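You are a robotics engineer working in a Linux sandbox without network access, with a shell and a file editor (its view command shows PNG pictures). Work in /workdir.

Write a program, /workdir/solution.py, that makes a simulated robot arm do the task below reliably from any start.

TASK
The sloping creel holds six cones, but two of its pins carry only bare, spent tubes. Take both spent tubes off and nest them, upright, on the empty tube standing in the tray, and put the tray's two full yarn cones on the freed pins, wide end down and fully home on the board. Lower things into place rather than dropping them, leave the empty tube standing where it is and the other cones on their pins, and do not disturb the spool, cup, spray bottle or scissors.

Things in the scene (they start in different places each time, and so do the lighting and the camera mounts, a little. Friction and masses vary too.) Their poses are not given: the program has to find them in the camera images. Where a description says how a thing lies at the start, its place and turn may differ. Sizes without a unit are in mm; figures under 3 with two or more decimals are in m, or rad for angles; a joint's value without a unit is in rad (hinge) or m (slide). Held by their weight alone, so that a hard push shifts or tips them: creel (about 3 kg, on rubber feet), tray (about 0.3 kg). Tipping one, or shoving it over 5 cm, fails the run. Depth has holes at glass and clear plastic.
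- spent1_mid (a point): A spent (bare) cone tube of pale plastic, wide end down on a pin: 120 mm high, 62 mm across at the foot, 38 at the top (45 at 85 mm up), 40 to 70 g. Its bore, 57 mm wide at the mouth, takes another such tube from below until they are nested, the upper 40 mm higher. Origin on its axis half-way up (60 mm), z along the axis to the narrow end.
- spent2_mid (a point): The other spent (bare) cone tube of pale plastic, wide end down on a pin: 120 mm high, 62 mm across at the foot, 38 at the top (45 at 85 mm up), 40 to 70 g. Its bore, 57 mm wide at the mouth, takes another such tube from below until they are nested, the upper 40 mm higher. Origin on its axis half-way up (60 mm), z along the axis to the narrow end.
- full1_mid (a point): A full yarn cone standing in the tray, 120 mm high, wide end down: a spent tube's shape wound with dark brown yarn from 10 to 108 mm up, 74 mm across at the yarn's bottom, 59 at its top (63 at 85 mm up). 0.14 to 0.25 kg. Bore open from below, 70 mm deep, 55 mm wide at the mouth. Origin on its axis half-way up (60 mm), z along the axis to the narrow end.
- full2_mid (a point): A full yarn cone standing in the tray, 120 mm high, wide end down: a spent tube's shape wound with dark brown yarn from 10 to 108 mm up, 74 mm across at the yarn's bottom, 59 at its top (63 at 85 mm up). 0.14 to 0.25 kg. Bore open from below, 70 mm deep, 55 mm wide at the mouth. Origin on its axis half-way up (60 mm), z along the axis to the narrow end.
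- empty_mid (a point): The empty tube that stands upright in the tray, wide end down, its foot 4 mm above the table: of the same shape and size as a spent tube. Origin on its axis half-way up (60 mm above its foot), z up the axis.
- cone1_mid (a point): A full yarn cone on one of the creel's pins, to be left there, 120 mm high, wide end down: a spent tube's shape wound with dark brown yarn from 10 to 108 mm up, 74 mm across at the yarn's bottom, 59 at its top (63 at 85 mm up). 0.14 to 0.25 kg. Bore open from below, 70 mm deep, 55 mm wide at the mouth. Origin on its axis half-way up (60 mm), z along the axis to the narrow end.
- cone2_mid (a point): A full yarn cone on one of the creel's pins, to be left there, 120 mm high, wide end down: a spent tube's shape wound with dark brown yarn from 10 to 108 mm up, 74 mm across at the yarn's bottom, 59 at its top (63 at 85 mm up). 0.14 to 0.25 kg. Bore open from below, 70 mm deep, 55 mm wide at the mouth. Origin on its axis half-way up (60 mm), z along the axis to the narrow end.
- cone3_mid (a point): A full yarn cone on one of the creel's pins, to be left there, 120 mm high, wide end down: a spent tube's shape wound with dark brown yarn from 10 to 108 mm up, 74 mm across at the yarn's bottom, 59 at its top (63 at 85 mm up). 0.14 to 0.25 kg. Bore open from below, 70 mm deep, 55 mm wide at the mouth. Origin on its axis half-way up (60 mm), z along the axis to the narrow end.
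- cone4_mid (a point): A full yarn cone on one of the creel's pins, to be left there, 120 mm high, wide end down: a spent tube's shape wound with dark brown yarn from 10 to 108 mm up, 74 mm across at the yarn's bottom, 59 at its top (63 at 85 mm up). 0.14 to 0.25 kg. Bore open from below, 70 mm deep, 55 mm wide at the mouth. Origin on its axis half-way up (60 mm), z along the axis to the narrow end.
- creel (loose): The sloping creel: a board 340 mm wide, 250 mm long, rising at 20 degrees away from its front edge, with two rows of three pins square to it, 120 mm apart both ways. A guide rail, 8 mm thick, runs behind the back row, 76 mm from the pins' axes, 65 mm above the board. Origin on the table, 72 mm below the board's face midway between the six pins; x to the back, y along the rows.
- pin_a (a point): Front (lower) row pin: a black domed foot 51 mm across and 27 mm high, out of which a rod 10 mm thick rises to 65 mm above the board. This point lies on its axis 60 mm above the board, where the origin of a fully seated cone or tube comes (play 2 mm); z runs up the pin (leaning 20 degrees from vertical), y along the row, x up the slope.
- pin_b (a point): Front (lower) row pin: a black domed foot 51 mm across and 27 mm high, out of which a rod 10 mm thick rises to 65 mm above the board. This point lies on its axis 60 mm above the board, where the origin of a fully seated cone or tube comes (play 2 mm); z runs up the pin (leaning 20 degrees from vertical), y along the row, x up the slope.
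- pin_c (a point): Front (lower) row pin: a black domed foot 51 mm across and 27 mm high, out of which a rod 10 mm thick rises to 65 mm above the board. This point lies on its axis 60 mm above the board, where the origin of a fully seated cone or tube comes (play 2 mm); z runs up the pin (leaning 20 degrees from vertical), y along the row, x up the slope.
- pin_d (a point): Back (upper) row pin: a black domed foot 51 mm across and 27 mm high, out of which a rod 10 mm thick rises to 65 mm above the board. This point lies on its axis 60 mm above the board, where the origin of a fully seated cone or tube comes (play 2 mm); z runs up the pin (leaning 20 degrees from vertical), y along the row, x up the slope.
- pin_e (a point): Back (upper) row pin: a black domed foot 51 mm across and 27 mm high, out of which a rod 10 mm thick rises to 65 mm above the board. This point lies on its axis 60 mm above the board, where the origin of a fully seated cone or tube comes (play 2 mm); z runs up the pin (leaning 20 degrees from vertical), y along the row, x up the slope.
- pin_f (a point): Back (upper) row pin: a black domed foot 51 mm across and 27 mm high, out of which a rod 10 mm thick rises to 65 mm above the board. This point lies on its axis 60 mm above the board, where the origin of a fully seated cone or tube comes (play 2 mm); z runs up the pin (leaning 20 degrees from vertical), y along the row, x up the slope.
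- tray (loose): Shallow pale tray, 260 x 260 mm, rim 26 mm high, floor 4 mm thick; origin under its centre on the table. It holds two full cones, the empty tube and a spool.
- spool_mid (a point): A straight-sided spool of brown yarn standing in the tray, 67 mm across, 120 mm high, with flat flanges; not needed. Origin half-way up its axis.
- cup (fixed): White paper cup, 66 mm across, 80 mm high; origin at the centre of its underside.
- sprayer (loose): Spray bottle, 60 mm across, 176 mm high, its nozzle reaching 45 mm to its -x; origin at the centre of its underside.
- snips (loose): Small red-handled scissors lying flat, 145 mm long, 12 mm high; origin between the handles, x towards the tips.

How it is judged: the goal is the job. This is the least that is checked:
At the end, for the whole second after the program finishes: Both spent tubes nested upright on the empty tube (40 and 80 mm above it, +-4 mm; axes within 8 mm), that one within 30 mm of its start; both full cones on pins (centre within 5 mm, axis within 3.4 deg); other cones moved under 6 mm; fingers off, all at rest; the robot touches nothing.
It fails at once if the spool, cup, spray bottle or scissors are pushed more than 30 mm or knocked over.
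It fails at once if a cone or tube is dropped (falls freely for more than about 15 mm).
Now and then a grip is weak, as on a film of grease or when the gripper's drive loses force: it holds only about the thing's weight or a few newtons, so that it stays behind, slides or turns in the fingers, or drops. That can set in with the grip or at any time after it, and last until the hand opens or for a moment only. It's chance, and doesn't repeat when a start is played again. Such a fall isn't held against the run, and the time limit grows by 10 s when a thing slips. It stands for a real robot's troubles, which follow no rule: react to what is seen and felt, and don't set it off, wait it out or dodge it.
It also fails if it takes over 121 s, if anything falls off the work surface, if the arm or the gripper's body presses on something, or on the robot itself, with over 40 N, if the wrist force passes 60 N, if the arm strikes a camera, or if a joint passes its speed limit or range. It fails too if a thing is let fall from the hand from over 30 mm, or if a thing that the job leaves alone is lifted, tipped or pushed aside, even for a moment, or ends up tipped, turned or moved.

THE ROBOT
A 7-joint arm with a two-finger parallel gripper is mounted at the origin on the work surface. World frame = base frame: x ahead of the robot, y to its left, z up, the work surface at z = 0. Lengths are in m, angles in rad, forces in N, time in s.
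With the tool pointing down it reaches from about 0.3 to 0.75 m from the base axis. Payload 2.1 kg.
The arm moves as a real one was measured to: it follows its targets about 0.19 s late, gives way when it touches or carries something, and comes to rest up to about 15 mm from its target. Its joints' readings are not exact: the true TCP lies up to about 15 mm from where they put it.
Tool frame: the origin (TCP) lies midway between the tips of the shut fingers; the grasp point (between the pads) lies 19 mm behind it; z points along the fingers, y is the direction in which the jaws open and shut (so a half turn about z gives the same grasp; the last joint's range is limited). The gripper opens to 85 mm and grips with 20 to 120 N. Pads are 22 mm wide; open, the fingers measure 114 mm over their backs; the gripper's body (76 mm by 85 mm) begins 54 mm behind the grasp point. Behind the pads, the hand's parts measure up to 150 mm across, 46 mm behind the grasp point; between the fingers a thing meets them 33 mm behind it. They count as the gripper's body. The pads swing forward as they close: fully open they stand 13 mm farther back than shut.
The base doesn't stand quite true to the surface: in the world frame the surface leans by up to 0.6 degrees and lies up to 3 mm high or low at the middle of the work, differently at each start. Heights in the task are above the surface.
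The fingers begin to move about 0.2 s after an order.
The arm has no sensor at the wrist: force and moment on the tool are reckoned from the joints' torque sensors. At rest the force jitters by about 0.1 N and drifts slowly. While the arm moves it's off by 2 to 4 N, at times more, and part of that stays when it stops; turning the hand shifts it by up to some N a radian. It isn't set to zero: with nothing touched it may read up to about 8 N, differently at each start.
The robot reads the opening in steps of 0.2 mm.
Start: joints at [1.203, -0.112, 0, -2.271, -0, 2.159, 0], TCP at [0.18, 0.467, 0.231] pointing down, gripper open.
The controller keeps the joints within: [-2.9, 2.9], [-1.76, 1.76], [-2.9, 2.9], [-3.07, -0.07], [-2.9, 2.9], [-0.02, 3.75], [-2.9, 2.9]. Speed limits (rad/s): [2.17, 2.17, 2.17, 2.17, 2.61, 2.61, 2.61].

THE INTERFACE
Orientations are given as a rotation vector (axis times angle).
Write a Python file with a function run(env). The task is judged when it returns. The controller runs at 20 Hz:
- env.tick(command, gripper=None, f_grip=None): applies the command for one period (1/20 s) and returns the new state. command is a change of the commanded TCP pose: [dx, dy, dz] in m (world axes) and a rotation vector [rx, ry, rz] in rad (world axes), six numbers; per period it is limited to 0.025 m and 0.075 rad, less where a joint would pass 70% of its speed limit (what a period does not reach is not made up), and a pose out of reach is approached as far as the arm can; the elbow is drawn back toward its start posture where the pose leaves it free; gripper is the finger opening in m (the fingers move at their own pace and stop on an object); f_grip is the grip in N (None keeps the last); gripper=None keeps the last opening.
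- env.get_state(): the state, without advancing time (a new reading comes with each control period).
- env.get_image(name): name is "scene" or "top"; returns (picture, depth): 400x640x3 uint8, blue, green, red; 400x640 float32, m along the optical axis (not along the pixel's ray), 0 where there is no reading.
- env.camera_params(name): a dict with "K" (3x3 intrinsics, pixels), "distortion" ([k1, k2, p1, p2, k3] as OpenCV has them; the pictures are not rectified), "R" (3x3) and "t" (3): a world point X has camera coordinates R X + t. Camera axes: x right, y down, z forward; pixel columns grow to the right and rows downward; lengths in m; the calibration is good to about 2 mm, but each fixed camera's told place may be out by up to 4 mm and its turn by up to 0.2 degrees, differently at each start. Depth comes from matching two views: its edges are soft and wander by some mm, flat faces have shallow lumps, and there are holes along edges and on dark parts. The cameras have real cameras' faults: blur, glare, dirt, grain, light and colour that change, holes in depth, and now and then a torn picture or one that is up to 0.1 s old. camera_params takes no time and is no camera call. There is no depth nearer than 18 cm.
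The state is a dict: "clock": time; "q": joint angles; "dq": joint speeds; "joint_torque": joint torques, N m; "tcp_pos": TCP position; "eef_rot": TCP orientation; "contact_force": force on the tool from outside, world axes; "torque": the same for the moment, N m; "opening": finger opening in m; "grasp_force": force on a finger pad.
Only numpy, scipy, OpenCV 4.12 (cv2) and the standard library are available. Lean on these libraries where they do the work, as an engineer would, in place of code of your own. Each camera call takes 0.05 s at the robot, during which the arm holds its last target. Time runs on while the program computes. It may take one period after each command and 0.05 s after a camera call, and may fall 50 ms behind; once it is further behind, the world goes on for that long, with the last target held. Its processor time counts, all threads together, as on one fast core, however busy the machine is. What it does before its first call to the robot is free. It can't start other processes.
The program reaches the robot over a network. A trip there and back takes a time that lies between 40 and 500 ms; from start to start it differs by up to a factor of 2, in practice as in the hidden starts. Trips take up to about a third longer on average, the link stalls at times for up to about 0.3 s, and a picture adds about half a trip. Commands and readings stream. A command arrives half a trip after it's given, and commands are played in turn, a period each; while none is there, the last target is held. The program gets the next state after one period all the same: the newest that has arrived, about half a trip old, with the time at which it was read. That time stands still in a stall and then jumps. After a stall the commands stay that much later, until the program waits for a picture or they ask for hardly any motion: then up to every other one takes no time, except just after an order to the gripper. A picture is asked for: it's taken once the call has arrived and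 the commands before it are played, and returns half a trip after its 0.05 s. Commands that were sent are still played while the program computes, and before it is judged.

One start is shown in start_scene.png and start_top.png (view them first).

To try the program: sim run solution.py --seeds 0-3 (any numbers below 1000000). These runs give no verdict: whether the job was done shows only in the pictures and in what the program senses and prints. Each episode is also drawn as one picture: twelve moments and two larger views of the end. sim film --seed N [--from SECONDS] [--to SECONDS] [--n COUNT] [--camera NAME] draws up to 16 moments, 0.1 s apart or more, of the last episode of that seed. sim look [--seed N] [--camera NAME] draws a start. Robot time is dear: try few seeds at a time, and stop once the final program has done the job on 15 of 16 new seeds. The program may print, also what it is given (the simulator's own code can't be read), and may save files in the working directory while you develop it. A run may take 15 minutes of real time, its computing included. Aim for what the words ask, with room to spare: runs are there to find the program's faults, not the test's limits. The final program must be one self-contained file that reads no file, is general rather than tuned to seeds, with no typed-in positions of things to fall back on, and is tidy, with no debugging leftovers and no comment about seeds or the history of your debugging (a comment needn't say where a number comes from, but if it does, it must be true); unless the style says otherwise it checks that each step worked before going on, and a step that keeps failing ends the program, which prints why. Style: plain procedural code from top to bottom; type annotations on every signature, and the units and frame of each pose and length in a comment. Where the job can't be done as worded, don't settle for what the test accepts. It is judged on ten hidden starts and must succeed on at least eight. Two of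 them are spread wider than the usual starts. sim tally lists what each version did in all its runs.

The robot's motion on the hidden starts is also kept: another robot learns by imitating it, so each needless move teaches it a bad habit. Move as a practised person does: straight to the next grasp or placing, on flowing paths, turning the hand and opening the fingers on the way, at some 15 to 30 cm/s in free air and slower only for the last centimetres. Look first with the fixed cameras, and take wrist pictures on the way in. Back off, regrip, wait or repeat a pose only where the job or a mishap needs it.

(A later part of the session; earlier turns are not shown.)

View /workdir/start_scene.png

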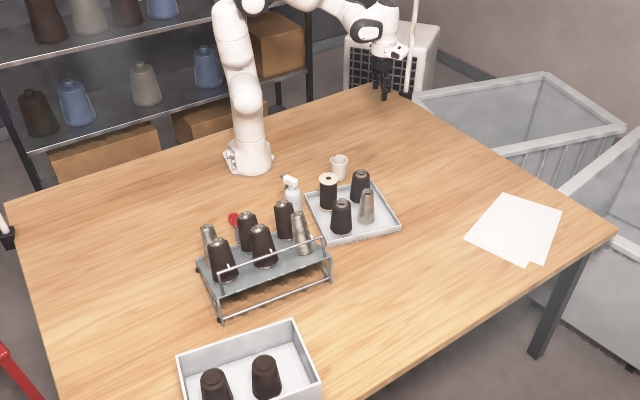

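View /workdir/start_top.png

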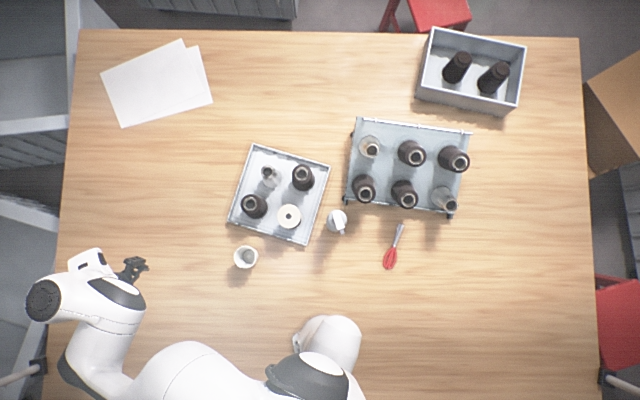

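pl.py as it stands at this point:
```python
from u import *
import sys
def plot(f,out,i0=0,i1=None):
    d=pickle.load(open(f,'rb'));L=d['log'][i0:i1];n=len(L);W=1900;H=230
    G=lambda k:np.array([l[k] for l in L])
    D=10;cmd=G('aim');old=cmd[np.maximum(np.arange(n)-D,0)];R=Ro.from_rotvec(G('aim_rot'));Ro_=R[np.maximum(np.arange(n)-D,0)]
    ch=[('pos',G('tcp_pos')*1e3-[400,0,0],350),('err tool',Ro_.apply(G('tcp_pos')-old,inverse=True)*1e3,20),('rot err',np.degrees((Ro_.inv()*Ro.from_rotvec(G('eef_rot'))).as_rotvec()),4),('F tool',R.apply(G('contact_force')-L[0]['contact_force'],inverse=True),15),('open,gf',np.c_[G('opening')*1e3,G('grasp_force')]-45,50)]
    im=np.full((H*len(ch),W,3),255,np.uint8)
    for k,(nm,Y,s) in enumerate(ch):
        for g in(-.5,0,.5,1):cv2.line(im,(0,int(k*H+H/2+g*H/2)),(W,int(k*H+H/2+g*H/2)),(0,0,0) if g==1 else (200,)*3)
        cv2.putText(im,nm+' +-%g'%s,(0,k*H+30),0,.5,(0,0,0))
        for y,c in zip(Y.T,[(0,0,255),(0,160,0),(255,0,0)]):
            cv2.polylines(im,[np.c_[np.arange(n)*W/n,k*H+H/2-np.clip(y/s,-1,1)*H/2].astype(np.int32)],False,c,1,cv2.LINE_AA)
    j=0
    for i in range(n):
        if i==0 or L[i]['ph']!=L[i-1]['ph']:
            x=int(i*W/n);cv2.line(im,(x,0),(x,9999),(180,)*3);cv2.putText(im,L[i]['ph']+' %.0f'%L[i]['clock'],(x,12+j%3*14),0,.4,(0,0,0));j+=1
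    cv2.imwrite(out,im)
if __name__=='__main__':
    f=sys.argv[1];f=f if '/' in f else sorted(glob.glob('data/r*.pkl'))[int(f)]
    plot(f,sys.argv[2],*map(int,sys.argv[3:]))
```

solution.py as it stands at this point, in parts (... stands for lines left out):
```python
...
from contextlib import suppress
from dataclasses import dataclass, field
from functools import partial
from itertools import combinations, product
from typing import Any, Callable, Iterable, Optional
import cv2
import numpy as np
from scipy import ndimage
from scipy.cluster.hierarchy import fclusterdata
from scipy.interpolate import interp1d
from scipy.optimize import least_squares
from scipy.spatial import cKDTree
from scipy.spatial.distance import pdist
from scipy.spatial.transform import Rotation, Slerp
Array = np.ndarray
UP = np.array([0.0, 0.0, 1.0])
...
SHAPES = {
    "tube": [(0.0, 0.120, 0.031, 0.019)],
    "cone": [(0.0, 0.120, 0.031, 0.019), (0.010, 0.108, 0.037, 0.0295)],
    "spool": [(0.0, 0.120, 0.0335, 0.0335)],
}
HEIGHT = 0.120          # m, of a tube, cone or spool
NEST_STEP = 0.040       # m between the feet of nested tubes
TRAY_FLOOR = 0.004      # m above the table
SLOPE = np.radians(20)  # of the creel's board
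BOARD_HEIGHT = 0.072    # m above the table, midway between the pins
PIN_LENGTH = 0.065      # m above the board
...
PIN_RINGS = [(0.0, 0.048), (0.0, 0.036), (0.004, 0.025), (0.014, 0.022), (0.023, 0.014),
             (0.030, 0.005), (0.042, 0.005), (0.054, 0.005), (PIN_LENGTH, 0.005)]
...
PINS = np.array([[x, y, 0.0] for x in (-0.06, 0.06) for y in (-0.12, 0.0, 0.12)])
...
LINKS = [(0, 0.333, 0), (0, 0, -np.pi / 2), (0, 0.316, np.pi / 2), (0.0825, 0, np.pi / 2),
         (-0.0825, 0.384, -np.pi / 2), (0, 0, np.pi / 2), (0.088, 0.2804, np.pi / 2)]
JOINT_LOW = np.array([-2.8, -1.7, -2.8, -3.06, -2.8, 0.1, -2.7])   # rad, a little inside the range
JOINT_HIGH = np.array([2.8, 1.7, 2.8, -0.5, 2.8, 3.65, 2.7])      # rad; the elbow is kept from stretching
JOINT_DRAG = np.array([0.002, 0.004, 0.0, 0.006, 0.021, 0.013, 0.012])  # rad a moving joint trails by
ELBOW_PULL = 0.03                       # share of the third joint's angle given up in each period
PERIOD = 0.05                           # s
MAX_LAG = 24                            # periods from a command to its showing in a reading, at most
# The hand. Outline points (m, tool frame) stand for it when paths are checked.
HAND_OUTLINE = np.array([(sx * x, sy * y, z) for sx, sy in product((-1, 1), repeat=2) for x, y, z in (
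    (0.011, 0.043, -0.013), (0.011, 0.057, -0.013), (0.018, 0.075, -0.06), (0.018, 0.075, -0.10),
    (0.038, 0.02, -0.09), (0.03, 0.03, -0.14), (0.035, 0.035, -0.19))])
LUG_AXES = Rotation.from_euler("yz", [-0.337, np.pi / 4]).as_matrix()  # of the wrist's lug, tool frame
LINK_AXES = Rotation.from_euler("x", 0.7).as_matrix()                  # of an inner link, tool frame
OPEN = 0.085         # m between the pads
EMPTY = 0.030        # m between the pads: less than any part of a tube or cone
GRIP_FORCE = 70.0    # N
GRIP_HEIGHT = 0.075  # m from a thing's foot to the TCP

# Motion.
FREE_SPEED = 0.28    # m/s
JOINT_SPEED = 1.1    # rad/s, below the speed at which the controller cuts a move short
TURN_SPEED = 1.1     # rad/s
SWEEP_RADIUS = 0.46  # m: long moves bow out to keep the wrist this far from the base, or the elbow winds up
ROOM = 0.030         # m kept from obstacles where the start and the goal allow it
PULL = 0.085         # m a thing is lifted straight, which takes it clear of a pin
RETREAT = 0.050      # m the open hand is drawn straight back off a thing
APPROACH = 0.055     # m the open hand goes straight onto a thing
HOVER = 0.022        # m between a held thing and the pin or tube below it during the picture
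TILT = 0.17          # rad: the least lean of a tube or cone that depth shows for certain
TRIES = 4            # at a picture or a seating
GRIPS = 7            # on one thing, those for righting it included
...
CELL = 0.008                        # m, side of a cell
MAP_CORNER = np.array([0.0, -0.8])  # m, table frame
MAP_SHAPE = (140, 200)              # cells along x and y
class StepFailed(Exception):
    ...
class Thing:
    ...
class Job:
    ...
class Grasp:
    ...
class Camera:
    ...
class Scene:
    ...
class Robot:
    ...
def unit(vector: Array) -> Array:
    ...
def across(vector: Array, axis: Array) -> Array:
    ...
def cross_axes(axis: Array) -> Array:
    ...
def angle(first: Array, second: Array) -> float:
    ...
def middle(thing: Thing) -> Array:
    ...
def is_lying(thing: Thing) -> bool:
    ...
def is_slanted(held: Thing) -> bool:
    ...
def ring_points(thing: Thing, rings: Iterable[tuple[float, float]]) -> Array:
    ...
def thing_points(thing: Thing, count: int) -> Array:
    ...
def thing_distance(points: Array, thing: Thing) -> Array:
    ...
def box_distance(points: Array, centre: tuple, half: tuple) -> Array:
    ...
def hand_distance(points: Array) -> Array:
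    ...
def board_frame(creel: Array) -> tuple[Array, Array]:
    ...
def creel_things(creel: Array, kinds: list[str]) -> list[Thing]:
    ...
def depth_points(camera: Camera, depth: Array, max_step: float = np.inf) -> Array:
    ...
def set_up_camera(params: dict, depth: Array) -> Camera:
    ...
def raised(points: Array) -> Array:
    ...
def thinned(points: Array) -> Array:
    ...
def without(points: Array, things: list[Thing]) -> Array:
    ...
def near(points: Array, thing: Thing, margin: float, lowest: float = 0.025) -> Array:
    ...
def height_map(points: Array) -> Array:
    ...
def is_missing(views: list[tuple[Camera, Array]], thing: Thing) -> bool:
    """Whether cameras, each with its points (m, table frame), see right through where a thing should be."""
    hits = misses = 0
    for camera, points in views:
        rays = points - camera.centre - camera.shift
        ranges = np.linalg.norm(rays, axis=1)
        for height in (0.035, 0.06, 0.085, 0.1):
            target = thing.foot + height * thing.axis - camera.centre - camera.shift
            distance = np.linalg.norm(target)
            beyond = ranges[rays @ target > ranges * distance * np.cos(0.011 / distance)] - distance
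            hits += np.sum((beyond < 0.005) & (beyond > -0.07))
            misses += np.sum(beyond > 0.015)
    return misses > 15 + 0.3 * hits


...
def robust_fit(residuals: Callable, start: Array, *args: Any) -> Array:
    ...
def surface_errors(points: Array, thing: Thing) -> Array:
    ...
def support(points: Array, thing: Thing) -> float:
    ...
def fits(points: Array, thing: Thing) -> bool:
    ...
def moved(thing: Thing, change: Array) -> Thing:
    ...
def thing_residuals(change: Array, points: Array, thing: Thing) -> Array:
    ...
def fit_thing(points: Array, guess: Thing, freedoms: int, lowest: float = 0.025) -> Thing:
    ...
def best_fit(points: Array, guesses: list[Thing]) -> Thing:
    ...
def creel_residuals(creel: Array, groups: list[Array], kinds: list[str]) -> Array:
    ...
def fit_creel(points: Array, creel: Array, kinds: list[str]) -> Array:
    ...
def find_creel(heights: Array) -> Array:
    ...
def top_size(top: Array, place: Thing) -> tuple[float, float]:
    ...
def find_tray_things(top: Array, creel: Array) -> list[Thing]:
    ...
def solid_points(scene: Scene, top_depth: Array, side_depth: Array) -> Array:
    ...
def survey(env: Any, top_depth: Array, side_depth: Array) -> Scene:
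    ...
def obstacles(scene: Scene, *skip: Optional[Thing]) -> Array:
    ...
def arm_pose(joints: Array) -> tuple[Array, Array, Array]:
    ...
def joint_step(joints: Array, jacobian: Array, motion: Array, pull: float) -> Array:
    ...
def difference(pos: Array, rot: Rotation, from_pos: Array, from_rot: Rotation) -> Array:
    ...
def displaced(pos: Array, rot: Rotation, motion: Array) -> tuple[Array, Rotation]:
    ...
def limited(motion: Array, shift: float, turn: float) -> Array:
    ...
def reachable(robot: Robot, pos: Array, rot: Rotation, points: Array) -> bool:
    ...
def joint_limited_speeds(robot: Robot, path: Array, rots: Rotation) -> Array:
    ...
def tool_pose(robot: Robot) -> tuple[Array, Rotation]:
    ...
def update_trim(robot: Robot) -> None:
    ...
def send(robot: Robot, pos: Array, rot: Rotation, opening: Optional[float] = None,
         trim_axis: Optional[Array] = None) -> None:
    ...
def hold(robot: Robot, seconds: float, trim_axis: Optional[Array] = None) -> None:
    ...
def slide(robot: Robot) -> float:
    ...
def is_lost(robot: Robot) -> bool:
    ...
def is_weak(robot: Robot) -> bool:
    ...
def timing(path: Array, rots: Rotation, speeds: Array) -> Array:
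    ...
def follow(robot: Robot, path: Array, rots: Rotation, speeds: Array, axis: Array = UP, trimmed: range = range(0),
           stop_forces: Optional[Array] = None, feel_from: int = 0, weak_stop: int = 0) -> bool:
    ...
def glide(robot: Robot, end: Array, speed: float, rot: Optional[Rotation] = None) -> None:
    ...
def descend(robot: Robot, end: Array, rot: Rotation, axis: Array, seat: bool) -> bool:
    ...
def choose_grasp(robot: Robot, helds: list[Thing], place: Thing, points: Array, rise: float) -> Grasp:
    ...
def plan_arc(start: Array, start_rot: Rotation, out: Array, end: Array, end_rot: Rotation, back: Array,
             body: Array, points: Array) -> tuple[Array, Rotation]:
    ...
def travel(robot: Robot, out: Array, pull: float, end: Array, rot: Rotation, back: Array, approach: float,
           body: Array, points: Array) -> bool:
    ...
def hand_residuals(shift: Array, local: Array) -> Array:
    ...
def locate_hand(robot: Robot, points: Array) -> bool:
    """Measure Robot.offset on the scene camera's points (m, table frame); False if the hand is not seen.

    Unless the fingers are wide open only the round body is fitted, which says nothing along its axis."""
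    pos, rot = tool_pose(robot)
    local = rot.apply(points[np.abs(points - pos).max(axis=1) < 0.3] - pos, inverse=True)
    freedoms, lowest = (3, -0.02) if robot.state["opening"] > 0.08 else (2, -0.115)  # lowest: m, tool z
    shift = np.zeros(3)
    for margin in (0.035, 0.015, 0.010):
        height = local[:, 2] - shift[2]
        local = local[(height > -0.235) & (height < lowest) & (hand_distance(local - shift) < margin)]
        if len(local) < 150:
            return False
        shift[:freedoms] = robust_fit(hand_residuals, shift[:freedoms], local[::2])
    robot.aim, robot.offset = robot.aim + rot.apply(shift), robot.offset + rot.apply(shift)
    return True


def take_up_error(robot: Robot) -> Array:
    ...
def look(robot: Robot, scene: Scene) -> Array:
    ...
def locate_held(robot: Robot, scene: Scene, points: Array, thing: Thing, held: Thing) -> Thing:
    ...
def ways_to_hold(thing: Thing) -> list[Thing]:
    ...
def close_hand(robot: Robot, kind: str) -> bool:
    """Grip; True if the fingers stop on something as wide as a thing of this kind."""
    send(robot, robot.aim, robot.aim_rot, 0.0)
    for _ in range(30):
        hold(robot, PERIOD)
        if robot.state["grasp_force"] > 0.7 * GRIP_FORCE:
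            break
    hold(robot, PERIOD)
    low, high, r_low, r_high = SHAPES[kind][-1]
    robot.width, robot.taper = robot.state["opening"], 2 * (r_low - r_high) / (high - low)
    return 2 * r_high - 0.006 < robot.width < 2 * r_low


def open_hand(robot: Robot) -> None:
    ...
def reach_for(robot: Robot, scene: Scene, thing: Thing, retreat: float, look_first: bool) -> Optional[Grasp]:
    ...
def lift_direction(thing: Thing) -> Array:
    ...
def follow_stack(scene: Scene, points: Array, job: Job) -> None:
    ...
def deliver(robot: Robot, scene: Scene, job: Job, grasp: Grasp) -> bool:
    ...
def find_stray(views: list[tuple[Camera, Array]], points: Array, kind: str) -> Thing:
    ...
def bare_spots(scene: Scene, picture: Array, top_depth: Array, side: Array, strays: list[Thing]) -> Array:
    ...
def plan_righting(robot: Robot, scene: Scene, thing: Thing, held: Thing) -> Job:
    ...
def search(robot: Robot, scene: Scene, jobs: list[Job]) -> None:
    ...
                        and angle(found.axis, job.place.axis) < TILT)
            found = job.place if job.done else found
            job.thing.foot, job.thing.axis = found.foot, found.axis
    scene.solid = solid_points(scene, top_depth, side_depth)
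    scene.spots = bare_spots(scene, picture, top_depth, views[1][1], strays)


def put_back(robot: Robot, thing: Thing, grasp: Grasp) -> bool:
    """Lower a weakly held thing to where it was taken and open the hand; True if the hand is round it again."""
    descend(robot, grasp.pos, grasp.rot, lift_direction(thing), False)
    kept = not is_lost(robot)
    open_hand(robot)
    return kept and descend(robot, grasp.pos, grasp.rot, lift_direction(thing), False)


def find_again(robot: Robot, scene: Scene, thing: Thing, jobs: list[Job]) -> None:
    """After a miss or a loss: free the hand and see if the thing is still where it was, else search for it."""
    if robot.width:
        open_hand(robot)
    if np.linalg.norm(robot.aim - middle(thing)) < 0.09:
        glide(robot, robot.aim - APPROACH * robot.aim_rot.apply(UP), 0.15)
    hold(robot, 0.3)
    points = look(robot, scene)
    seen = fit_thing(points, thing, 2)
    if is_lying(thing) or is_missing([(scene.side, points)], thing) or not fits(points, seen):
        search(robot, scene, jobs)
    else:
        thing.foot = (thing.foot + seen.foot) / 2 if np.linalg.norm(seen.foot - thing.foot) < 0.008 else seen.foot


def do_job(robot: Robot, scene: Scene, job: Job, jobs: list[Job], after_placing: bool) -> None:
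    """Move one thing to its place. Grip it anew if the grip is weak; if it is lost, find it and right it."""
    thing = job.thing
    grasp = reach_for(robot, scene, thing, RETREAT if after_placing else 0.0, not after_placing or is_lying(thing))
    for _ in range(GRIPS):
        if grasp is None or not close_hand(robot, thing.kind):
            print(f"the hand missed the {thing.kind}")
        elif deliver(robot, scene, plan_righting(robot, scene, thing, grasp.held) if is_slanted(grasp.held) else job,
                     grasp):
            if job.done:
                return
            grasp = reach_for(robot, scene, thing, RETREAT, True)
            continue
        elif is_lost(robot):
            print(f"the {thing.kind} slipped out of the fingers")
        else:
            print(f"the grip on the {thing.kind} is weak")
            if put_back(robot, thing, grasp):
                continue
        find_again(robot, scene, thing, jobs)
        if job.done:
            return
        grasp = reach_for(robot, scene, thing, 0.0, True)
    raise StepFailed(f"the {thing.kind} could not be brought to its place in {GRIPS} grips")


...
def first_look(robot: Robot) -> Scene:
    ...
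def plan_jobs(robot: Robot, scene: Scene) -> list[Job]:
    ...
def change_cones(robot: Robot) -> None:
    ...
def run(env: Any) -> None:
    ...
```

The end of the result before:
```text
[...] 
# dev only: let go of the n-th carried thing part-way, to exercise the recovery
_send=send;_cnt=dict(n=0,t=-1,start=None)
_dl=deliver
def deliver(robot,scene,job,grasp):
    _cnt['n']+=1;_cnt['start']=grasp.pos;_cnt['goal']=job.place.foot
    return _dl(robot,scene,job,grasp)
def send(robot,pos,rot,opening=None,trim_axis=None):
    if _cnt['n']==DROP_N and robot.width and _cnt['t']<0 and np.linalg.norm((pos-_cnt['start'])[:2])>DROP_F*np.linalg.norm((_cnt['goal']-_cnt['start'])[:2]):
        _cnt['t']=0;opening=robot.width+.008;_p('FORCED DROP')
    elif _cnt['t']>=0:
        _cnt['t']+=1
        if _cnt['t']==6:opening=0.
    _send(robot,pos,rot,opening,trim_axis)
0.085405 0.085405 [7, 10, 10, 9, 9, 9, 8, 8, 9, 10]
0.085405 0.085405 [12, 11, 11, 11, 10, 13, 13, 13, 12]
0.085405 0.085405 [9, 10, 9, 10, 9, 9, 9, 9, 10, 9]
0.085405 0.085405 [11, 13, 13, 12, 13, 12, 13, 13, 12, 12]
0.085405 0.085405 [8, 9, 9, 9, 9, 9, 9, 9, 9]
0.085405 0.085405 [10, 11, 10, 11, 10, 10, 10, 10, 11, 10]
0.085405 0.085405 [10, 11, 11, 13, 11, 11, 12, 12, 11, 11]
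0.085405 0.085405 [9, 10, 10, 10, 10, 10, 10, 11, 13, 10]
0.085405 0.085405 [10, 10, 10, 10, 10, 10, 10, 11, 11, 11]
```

```bash
cd /workdir && cp solution.py v21.py && python3 - <<'E'
exec(open('ed.py').read())
fn('open_hand','''
def open_hand(robot: Robot, gain: float = 0.004) -> None:
    """Open the fingers, and go on once they have parted by `gain` (m) or are wide open."""
    wanted, robot.width = min(robot.state["opening"] + gain, WIDE), 0.0
    send(robot, robot.aim, robot.aim_rot, OPEN)
    for _ in range(60):
        hold(robot, PERIOD)
        if robot.state["opening"] > wanted:
            return
    raise StepFailed("the gripper does not open")
''')
rep('''EMPTY = 0.030 ''','''WIDE = 0.080         # m between the pads from which the hand counts as wide open
EMPTY = 0.030 ''')
rep('robot.state["opening"] > 0.08 else','robot.state["opening"] > WIDE else')
fn('put_back','''
def put_back(robot: Robot, thing: Thing, grasp: Grasp) -> bool:
    """Lower a weakly held thing to where it was taken and open the hand; True if the hand is round it again."""
    up = lift_direction(thing)
    if (robot.aim - grasp.pos) @ up > 0.003:
        hold(robot, PERIOD * robot.lag_cost.argmin())  # until the readings show whether the thing has come along
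        descend(robot, grasp.pos + slide(robot) * up, grasp.rot, up, False)
    if is_lost(robot):
        return False
    open_hand(robot, OPEN if slide(robot) else 0.004)
    return descend(robot, grasp.pos, grasp.rot, up, False)
''')
fn('find_again','''
def find_again(robot: Robot, scene: Scene, thing: Thing, jobs: list[Job], thorough: bool) -> None:
    """After a miss or a loss: free the hand and see if the thing is still where it was.

    If it is not, or if `thorough`, search for it with both cameras."""
    robot.width = 0.0
    if robot.state["opening"] > EMPTY:  # shut fingers may be in the thing's bore, so they are drawn back first
        open_hand(robot)
    if np.linalg.norm(robot.aim - middle(thing)) < 0.09:
        glide(robot, robot.aim - APPROACH * robot.aim_rot.apply(UP), 0.15)
    open_hand(robot, OPEN)
    points = look(robot, scene)
    seen = fit_thing(points, thing, 2)
    if thorough or is_lying(thing) or is_missing([(scene.side, points)], thing) or not fits(points, seen):
        search(robot, scene, jobs)
    else:
        thing.foot = (thing.foot + seen.foot) / 2 if np.linalg.norm(seen.foot - thing.foot) < 0.008 else seen.foot
''')
rep('''    for _ in range(GRIPS):
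        if grasp is None or not close_hand(robot, thing.kind):
''','''    misses = 0
    for _ in range(GRIPS):
        missed = grasp is None or not close_hand(robot, thing.kind)
        misses = misses + 1 if missed else 0
        if missed:
''')
rep('find_again(robot, scene, thing, jobs)','find_again(robot, scene, thing, jobs, thorough=misses > 1)')
save()
E
cat > sliptail.py <<'E'

# dev only: emulate a thing that stays behind in the fingers (SLIP maps grip number -> lift in m at which the grip takes again)
_cnt=dict(n=0,on=False)
_ch=close_hand
def close_hand(robot,kind):
    r=_ch(robot,kind);_cnt['n']+=1
    if _cnt['n'] in SLIP:
        _cnt.update(on=True,p0=robot.state['tcp_pos'],a0=robot.aim-robot.offset,up=-robot.aim_rot.apply(UP),w=robot.width,t=robot.taper,kind=kind,shut=False,lim=SLIP[_cnt['n']]);_p('FORCED SLIP')
        for i in range(6):send(robot,robot.aim,robot.aim_rot)
    return r
_tk=_Env.tick
def _tick(s,c,gripper=None,f_grip=None):
    k=_cnt
    if gripper is not None:k['on']=False
    if k['on']:
        lift=(RB[0].aim-RB[0].offset-k['a0'])@k['up']
        if lift>k['lim']:k['shut']=True
        gripper=0. if k['shut'] else k['w']+.003
    st=dict(_tk(s,c,gripper,f_grip))
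    if k['on']:
        lift=(st['tcp_pos']-k['p0'])@k['up']
        if k['shut'] and st['opening']<k['w']-k['t']*min(k['lim'],.033)+.0005 :k['on']=False
        else:st['opening']=k['w']-k['t']*np.clip(lift,0,.033);st['grasp_force']=70.
    return st
_Env.tick=_tick
_tm0=timing
def timing(path,rots,speeds):
    if _cnt['on'] and len(path)>70:
        speeds=speeds.copy();speeds[:22]=np.minimum(speeds[:22],VP)
    return _tm0(path,rots,speeds)
_wrap('put_back',lambda r,*a:_p('put_back',r));_wrap('find_again',lambda r,*a,**k:_p('found'))
E
(cat solution.py tail.py sliptail.py; echo 'SLIP={1:.02,3:.05,5:.05,7:.02};VP=.11') > devslip.py; sim run devslip.py --seeds 28
```

```text
seed 28: ran (65.45 s, 1.41 s of it while the program computed)
  peaks (forces smoothed over 0.04 s; joint_speed as a share of its limit): {'wrist_N': 19.91, 'joint_speed': 0.42}
  printed:
      6.0 grip tube True err [ 1.3 -0.5 -1.7] w 44.3 f 71 yaw 49
      6.0 FORCED SLIP
    the grip on the tube is weak
      10.0 put_back True
      10.9 grip tube True err [ 1.  -1.   1.1] w 45.1 f 71 yaw 49
      15.1 stack [-0.1  0.6  0. ]
      15.1 held [ 6.9 -1.  73.9] [ -0.  -0. -57.] was [ 0.   0.  73.9] off [-5.4 10.2 -1.8] w 44.2
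      17.3 seat False err [ 0.1  0.5 -1.4] over 5.8
      20.9 grip cone True err [1.  0.9 2.1] w 59.8 f 74 yaw 60
      20.9 FORCED SLIP
    the grip on the cone is weak
      24.6 put_back True
      25.3 grip cone True err [-0.3  0.9  2. ] w 59.5 f 75 yaw 60
      29.3 undone [ 0.  0. -3.  0.  0.  0.]
      29.3 held [-7.9 -1.6 73. ] [ -0.  -0. -57.] was [ 0.  0. 73.] off [-5.6  7.6 -1.7] w 59.4
      31.6 seat False err [ 0.4  2.5 -0.5] over 11.1
      36.0 grip tube True err [-1.7 -2.1 -2.8] w 43.1 f 70 yaw 49
      36.0 FORCED SLIP
    the grip on the tube is weak
      40.1 put_back True
      41.0 grip tube True err [ 1.8 -0.2 -4. ] w 42.9 f 71 yaw 49
      44.5 stack [-0.6  0.   0. ]
      44.5 held [ 6.9 -2.1 79. ] [ -0.  -0. -57.] was [ 0.  0. 79.] off [-5.1  8.5 -1.7] w 42.8
      46.8 seat False err [-1.3  1.8 -2.7] over 8.8
      50.6 grip cone True err [0.8 0.5 0.6] w 59.8 f 74 yaw 50
      50.6 FORCED SLIP
    the grip on the cone is weak
      54.5 put_back True
      55.2 grip cone True err [0.2 1.7 0.1] w 59.5 f 75 yaw 50
      59.0 held [-4.7 -0.1 74.9] [ -0.  -0. -57.] was [ 0.   0.  74.9] off [-7.6  5.3 -2.4] w 59.4
      61.6 seat False err [ 1.9 -0.4  4.6] over 17.8
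    Done: both spent tubes are nested and both full cones are on their pins.
    data/r1799227765143.pkl
seed 28 drawn, picture: /workdir/pics/film_60_28.png
1 run
```

```bash
cd /workdir && (cat solution.py tail.py sliptail.py; echo 'SLIP={1:.06,3:.06,5:.05,7:.05};VP=.145') > devslip.py; sim run devslip.py --seeds 28; python3 pl.py -1 p.png 60 800
```

View /workdir/p.png

```text
seed 28: ran (48.34 s, 1.31 s of it while the program computed)
  peaks (forces smoothed over 0.04 s; joint_speed as a share of its limit): {'wrist_N': 16.7, 'joint_speed': 0.4}
  printed:
      6.0 grip tube True err [ 1.7  0.1 -1.6] w 44.5 f 71 yaw 49
      6.0 FORCED SLIP
      10.7 stack [-1.   0.1  0. ]
      10.7 held [ 6.7 -1.2 76.5] [ -0.  -0. -57.] was [ 0.   0.  76.5] off [-3.7  9.2 -1.5] w 44.3
      13.2 seat False err [-0.5  1.7 -6.8] over 5.0
      16.8 grip cone True err [1.5 1.9 0.8] w 59.4 f 74 yaw 60
      20.8 held [-5.8 -0.5 74.2] [ -0.  -0. -57.] was [ 0.   0.  74.2] off [-7.9  7.6 -2.8] w 59.2
      23.1 seat False err [1.5 0.7 0.1] over 11.7
      27.3 grip tube True err [-1.6 -2.6 -2.8] w 42.9 f 71 yaw 49
      27.3 FORCED SLIP
      31.3 stack [-1.2  1.   0. ]
      31.3 held [ 9.9 -2.3 78.3] [ -0.  -0. -57.] was [ 0.   0.  78.3] off [-3.6  8.4 -2.8] w 42.6
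      34.2 seat False err [ 0.3  1.2 -2.1] over 12.1
      38.0 grip cone True err [0.7 1.3 0.2] w 59.5 f 75 yaw 50
      41.9 held [-4.5 -0.3 74.9] [ -0.  -0. -57.] was [ 0.   0.  74.9] off [-7.   5.8 -3.8] w 59.4
      44.5 seat False err [ 1.7 -1.6  4.7] over 16.9
    Done: both spent tubes are nested and both full cones are on their pins.
    data/r1799227905169.pkl
seed 28 drawn, picture: /workdir/pics/film_61_28.png
1 run
```

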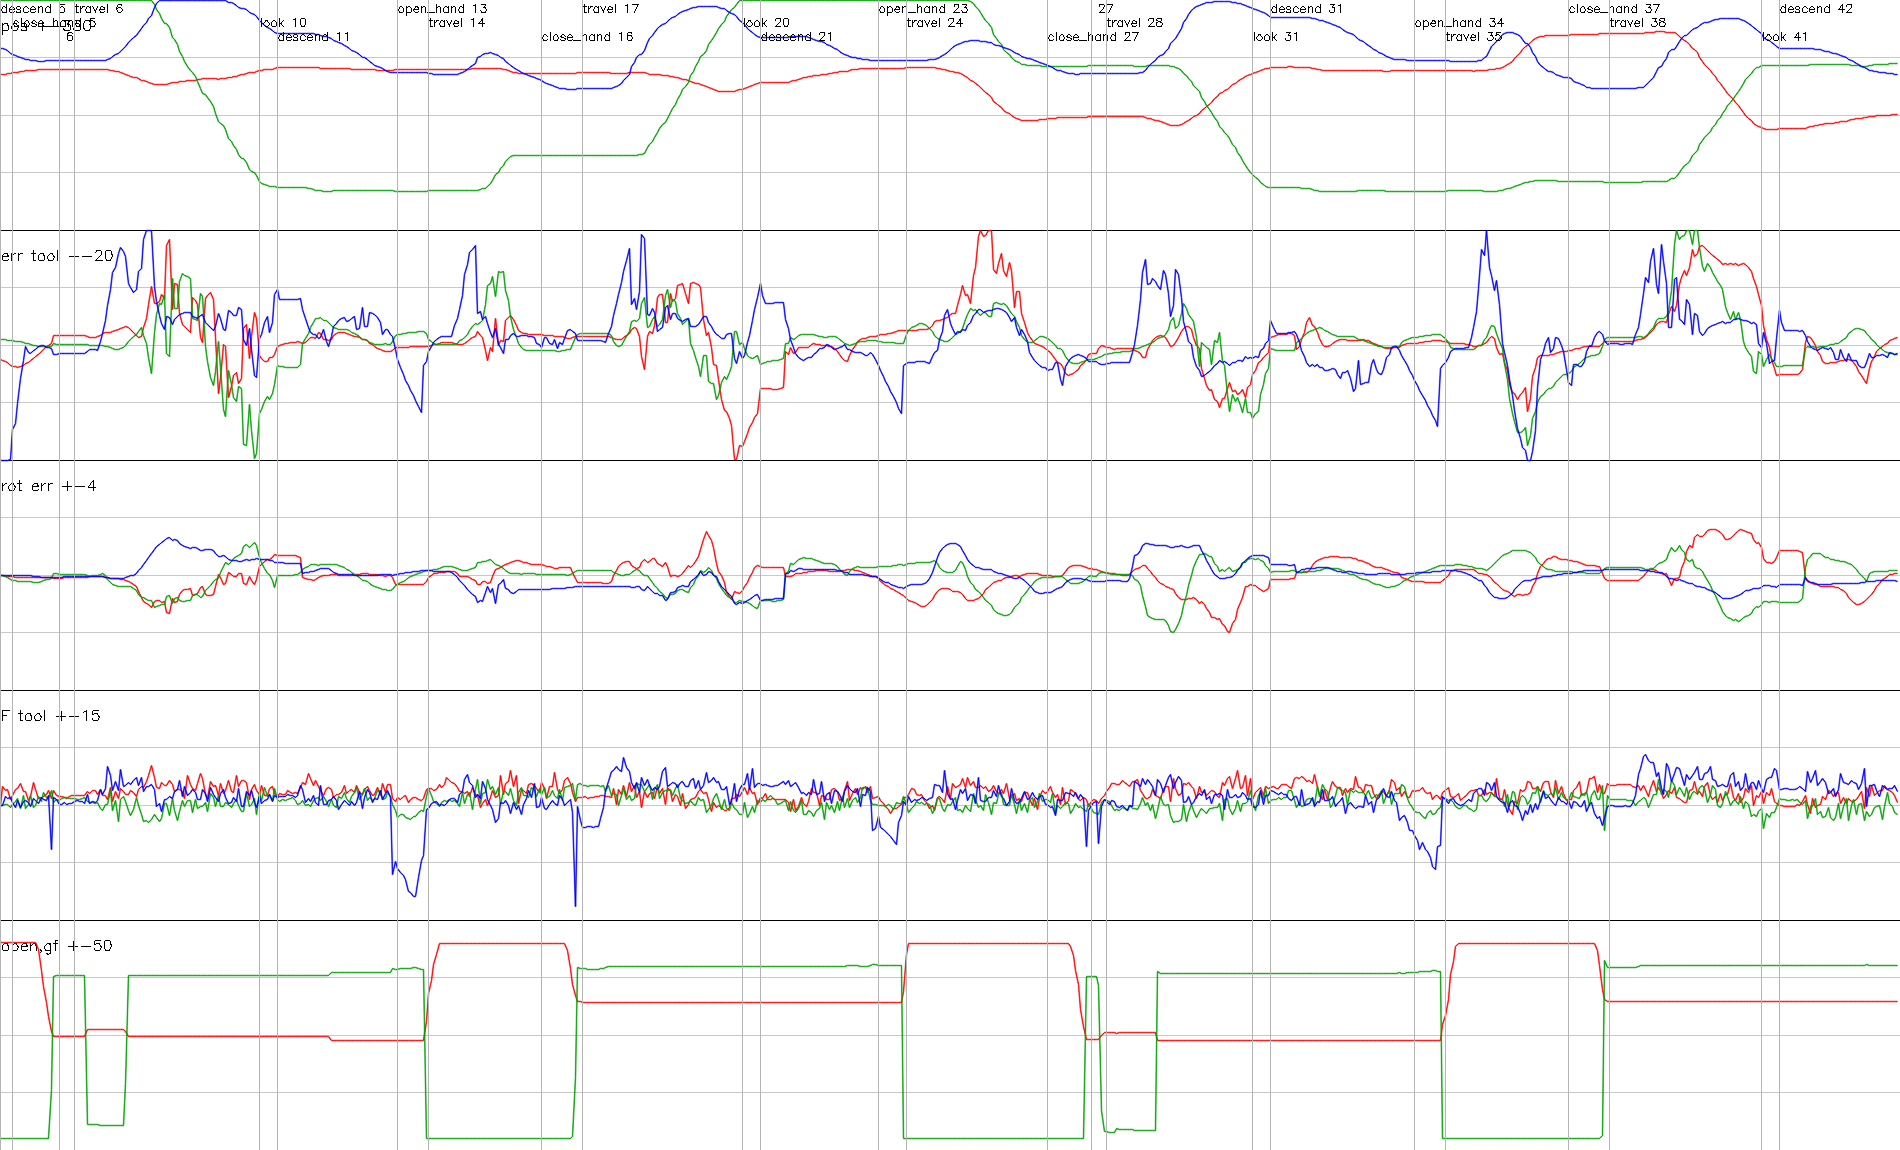

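```bash
cd /workdir && sed -i "s/k\['w'\]+.003/k['w']+.010/" sliptail.py; (cat solution.py tail.py sliptail.py; echo 'SLIP={1:.06,3:.06,5:.025,7:.045};VP=.12') > devslip.py; sim run devslip.py --seeds 28; python3 pl.py -1 p.png 60 1300
```

View /workdir/p.png

```text
seed 28: ran (75.92 s, 2.27 s of it while the program computed)
  peaks (forces smoothed over 0.04 s; joint_speed as a share of its limit): {'wrist_N': 21.54, 'joint_speed': 0.42}
  printed:
      6.0 grip tube True err [ 1.6 -0.4 -1.6] w 44.5 f 71 yaw 49
      6.0 FORCED SLIP
    the tube slipped out of the fingers
      9.5 found
      13.6 grip tube True err [ 2.   1.2 -0.1] w 44.6 f 71 yaw 49
      17.9 stack [-0.5  0.   0. ]
      17.9 held [ 4.  -1.6 75.1] [ -0.  -0. -57.] was [ 0.   0.  75.1] off [-5.  10.4 -1.5] w 44.6
      20.2 seat False err [0.2 0.1 1.5] over 7.9
      23.8 grip cone True err [1. 1. 2.] w 59.7 f 74 yaw 61
      23.8 FORCED SLIP
    the grip on the cone is weak
      25.5 put_back False
      28.1 found
      32.0 grip cone True err [-0.1  1.   1.8] w 60.1 f 75 yaw 60
      36.1 held [-6.5  0.2 73.2] [ -0.  -0. -57.] was [ 0.   0.  73.2] off [-7.8  6.9 -2. ] w 59.4
      38.5 seat False err [ 1.   1.2 -0.8] over 13.8
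      42.7 grip tube True err [-2.2 -2.3 -2.6] w 43.1 f 70 yaw 49
      42.7 FORCED SLIP
      46.9 stack [-0.6  0.2  0. ]
      46.9 held [ 11.8  -4.6 108.3] [ -4.3   4.5 -56.7] was [ 0.   0.  77.8] off [-3.7  9.5 -2. ] w 38.9
      49.9 seat False err [ 0.7 -0.1  7.2] over 19.3
      53.8 grip cone True err [1.1 0.6 0.4] w 59.7 f 74 yaw 50
    the grip on the cone is weak
      56.5 put_back True
      57.3 grip cone True err [ 2.1  2.8 -0.2] w 55.5 f 68 yaw 50
      57.3 FORCED SLIP
    the grip on the cone is weak
      59.0 put_back False
      61.5 found
      65.5 grip cone True err [-1.   0.8 -0. ] w 59.5 f 75 yaw 40
      69.6 held [ 1.2 -1.  75.1] [ -0.  -0. -57.] was [ 0.   0.  75.1] off [-7.5  4.5 -4.9] w 59.1
      72.1 seat False err [ 0.8 -1.6  4.3] over 16.0
    Done: both spent tubes are nested and both full cones are on their pins.
    data/r1799228105746.pkl
seed 28 drawn, picture: /workdir/pics/film_62_28.png
1 run
```

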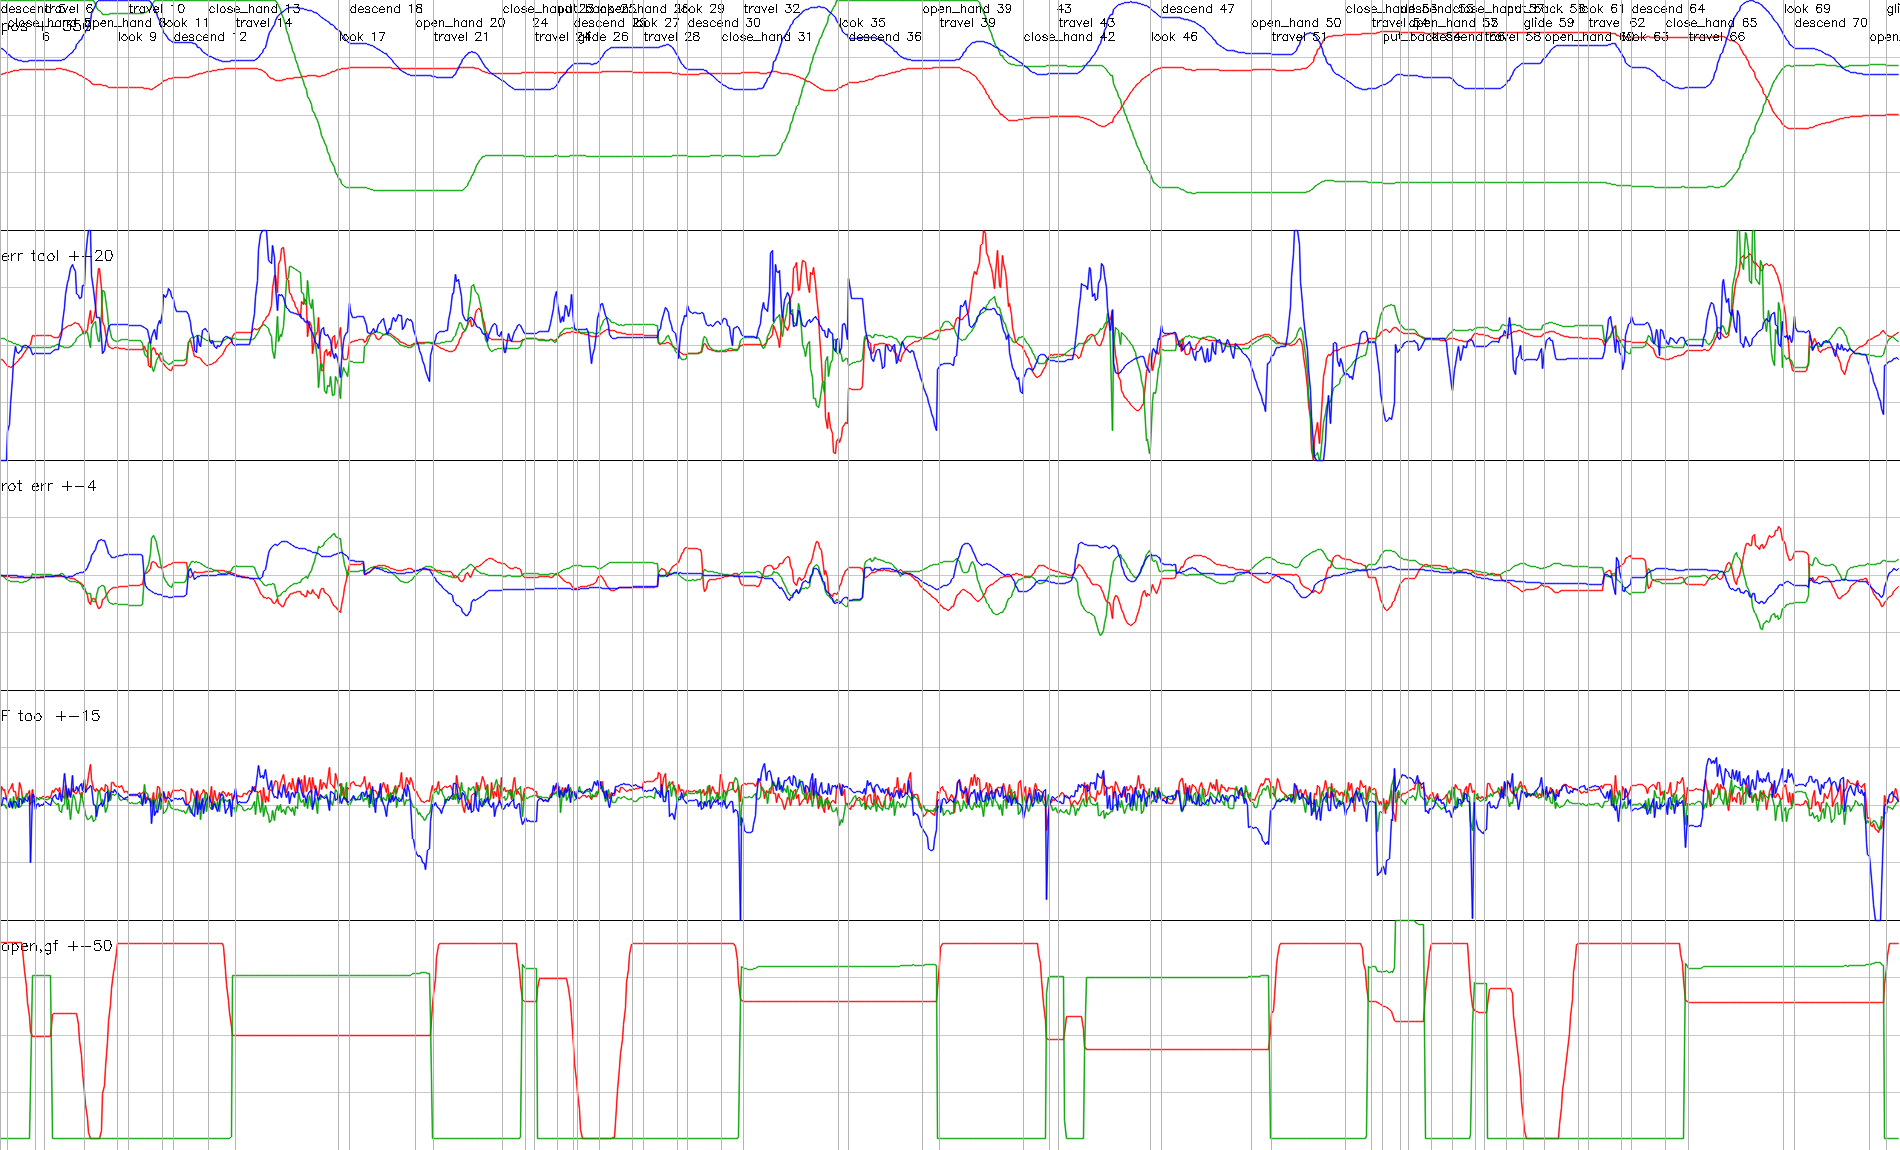

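```bash
cd /workdir && python3 - <<'E'
exec(open('ed.py').read())
rep('''    """Grip; True if the fingers stop on something as wide as a thing of this kind."""''','''    """Grip; True if the fingers stop at the width of a thing of this kind that is held deep and squarely."""''')
rep('''    return 2 * r_high - 0.006 < robot.width < 2 * r_low''','''    return 2 * r_low - robot.taper * (GRIP_HEIGHT + 0.015 - low) - 0.005 < robot.width < 2 * r_low''')
save()
E
python3 - <<'E'
import pickle,glob,numpy as np
for k,(lo,hi,a,b) in dict(tube=(0,.12,.031,.019),cone=(.01,.108,.037,.0295)).items():print(k,2*a-2*(a-b)/(hi-lo)*(.09-lo)-.005)
W=[]
for f in sorted(glob.glob('/workdir/data/r*.pkl'))[-25:]:
    L=pickle.load(open(f,'rb'))['log']
    W+=[round(L[i-1]['opening']*1e3,1) for i in range(1,len(L)) if L[i-1]['ph']=='close_hand' and L[i]['ph']!='close_hand']
print(sorted(W))
E
```

```text
tube 0.039
cone 0.05675510204081633
[38.9, 39.8, 40.6, 41.1, 41.7, 42.0, 42.6, 42.6, 42.6, 42.8, 42.9, 42.9, 43.1, 43.1, 43.1, 43.2, 43.2, 43.2, 43.6, 43.6, 43.7, 43.7, 43.7, 43.7, 43.7, 43.7, 43.9, 43.9, 43.9, 43.9, 44.0, 44.0, 44.0, 44.0, 44.0, 44.2, 44.2, 44.2, 44.2, 44.2, 44.2, 44.3, 44.3, 44.3, 44.3, 44.3, 44.5, 44.5, 44.5, 44.5, 44.5, 44.5, 44.6, 44.6, 44.6, 45.1, 49.0, 55.5, 58.6, 58.7, 59.1, 59.1, 59.1, 59.2, 59.4, 59.4, 59.4, 59.4, 59.4, 59.5, 59.5, 59.5, 59.5, 59.5, 59.5, 59.5, 59.5, 59.5, 59.5, 59.5, 59.5, 59.5, 59.7, 59.7, 59.7, 59.7, 59.7, 59.8, 59.8, 59.8, 59.8, 59.8, 59.8, 59.8, 60.0, 60.0, 60.0, 60.0, 60.1, 60.1, 60.3, 60.3, 61.2, 62.9, 63.9]
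```

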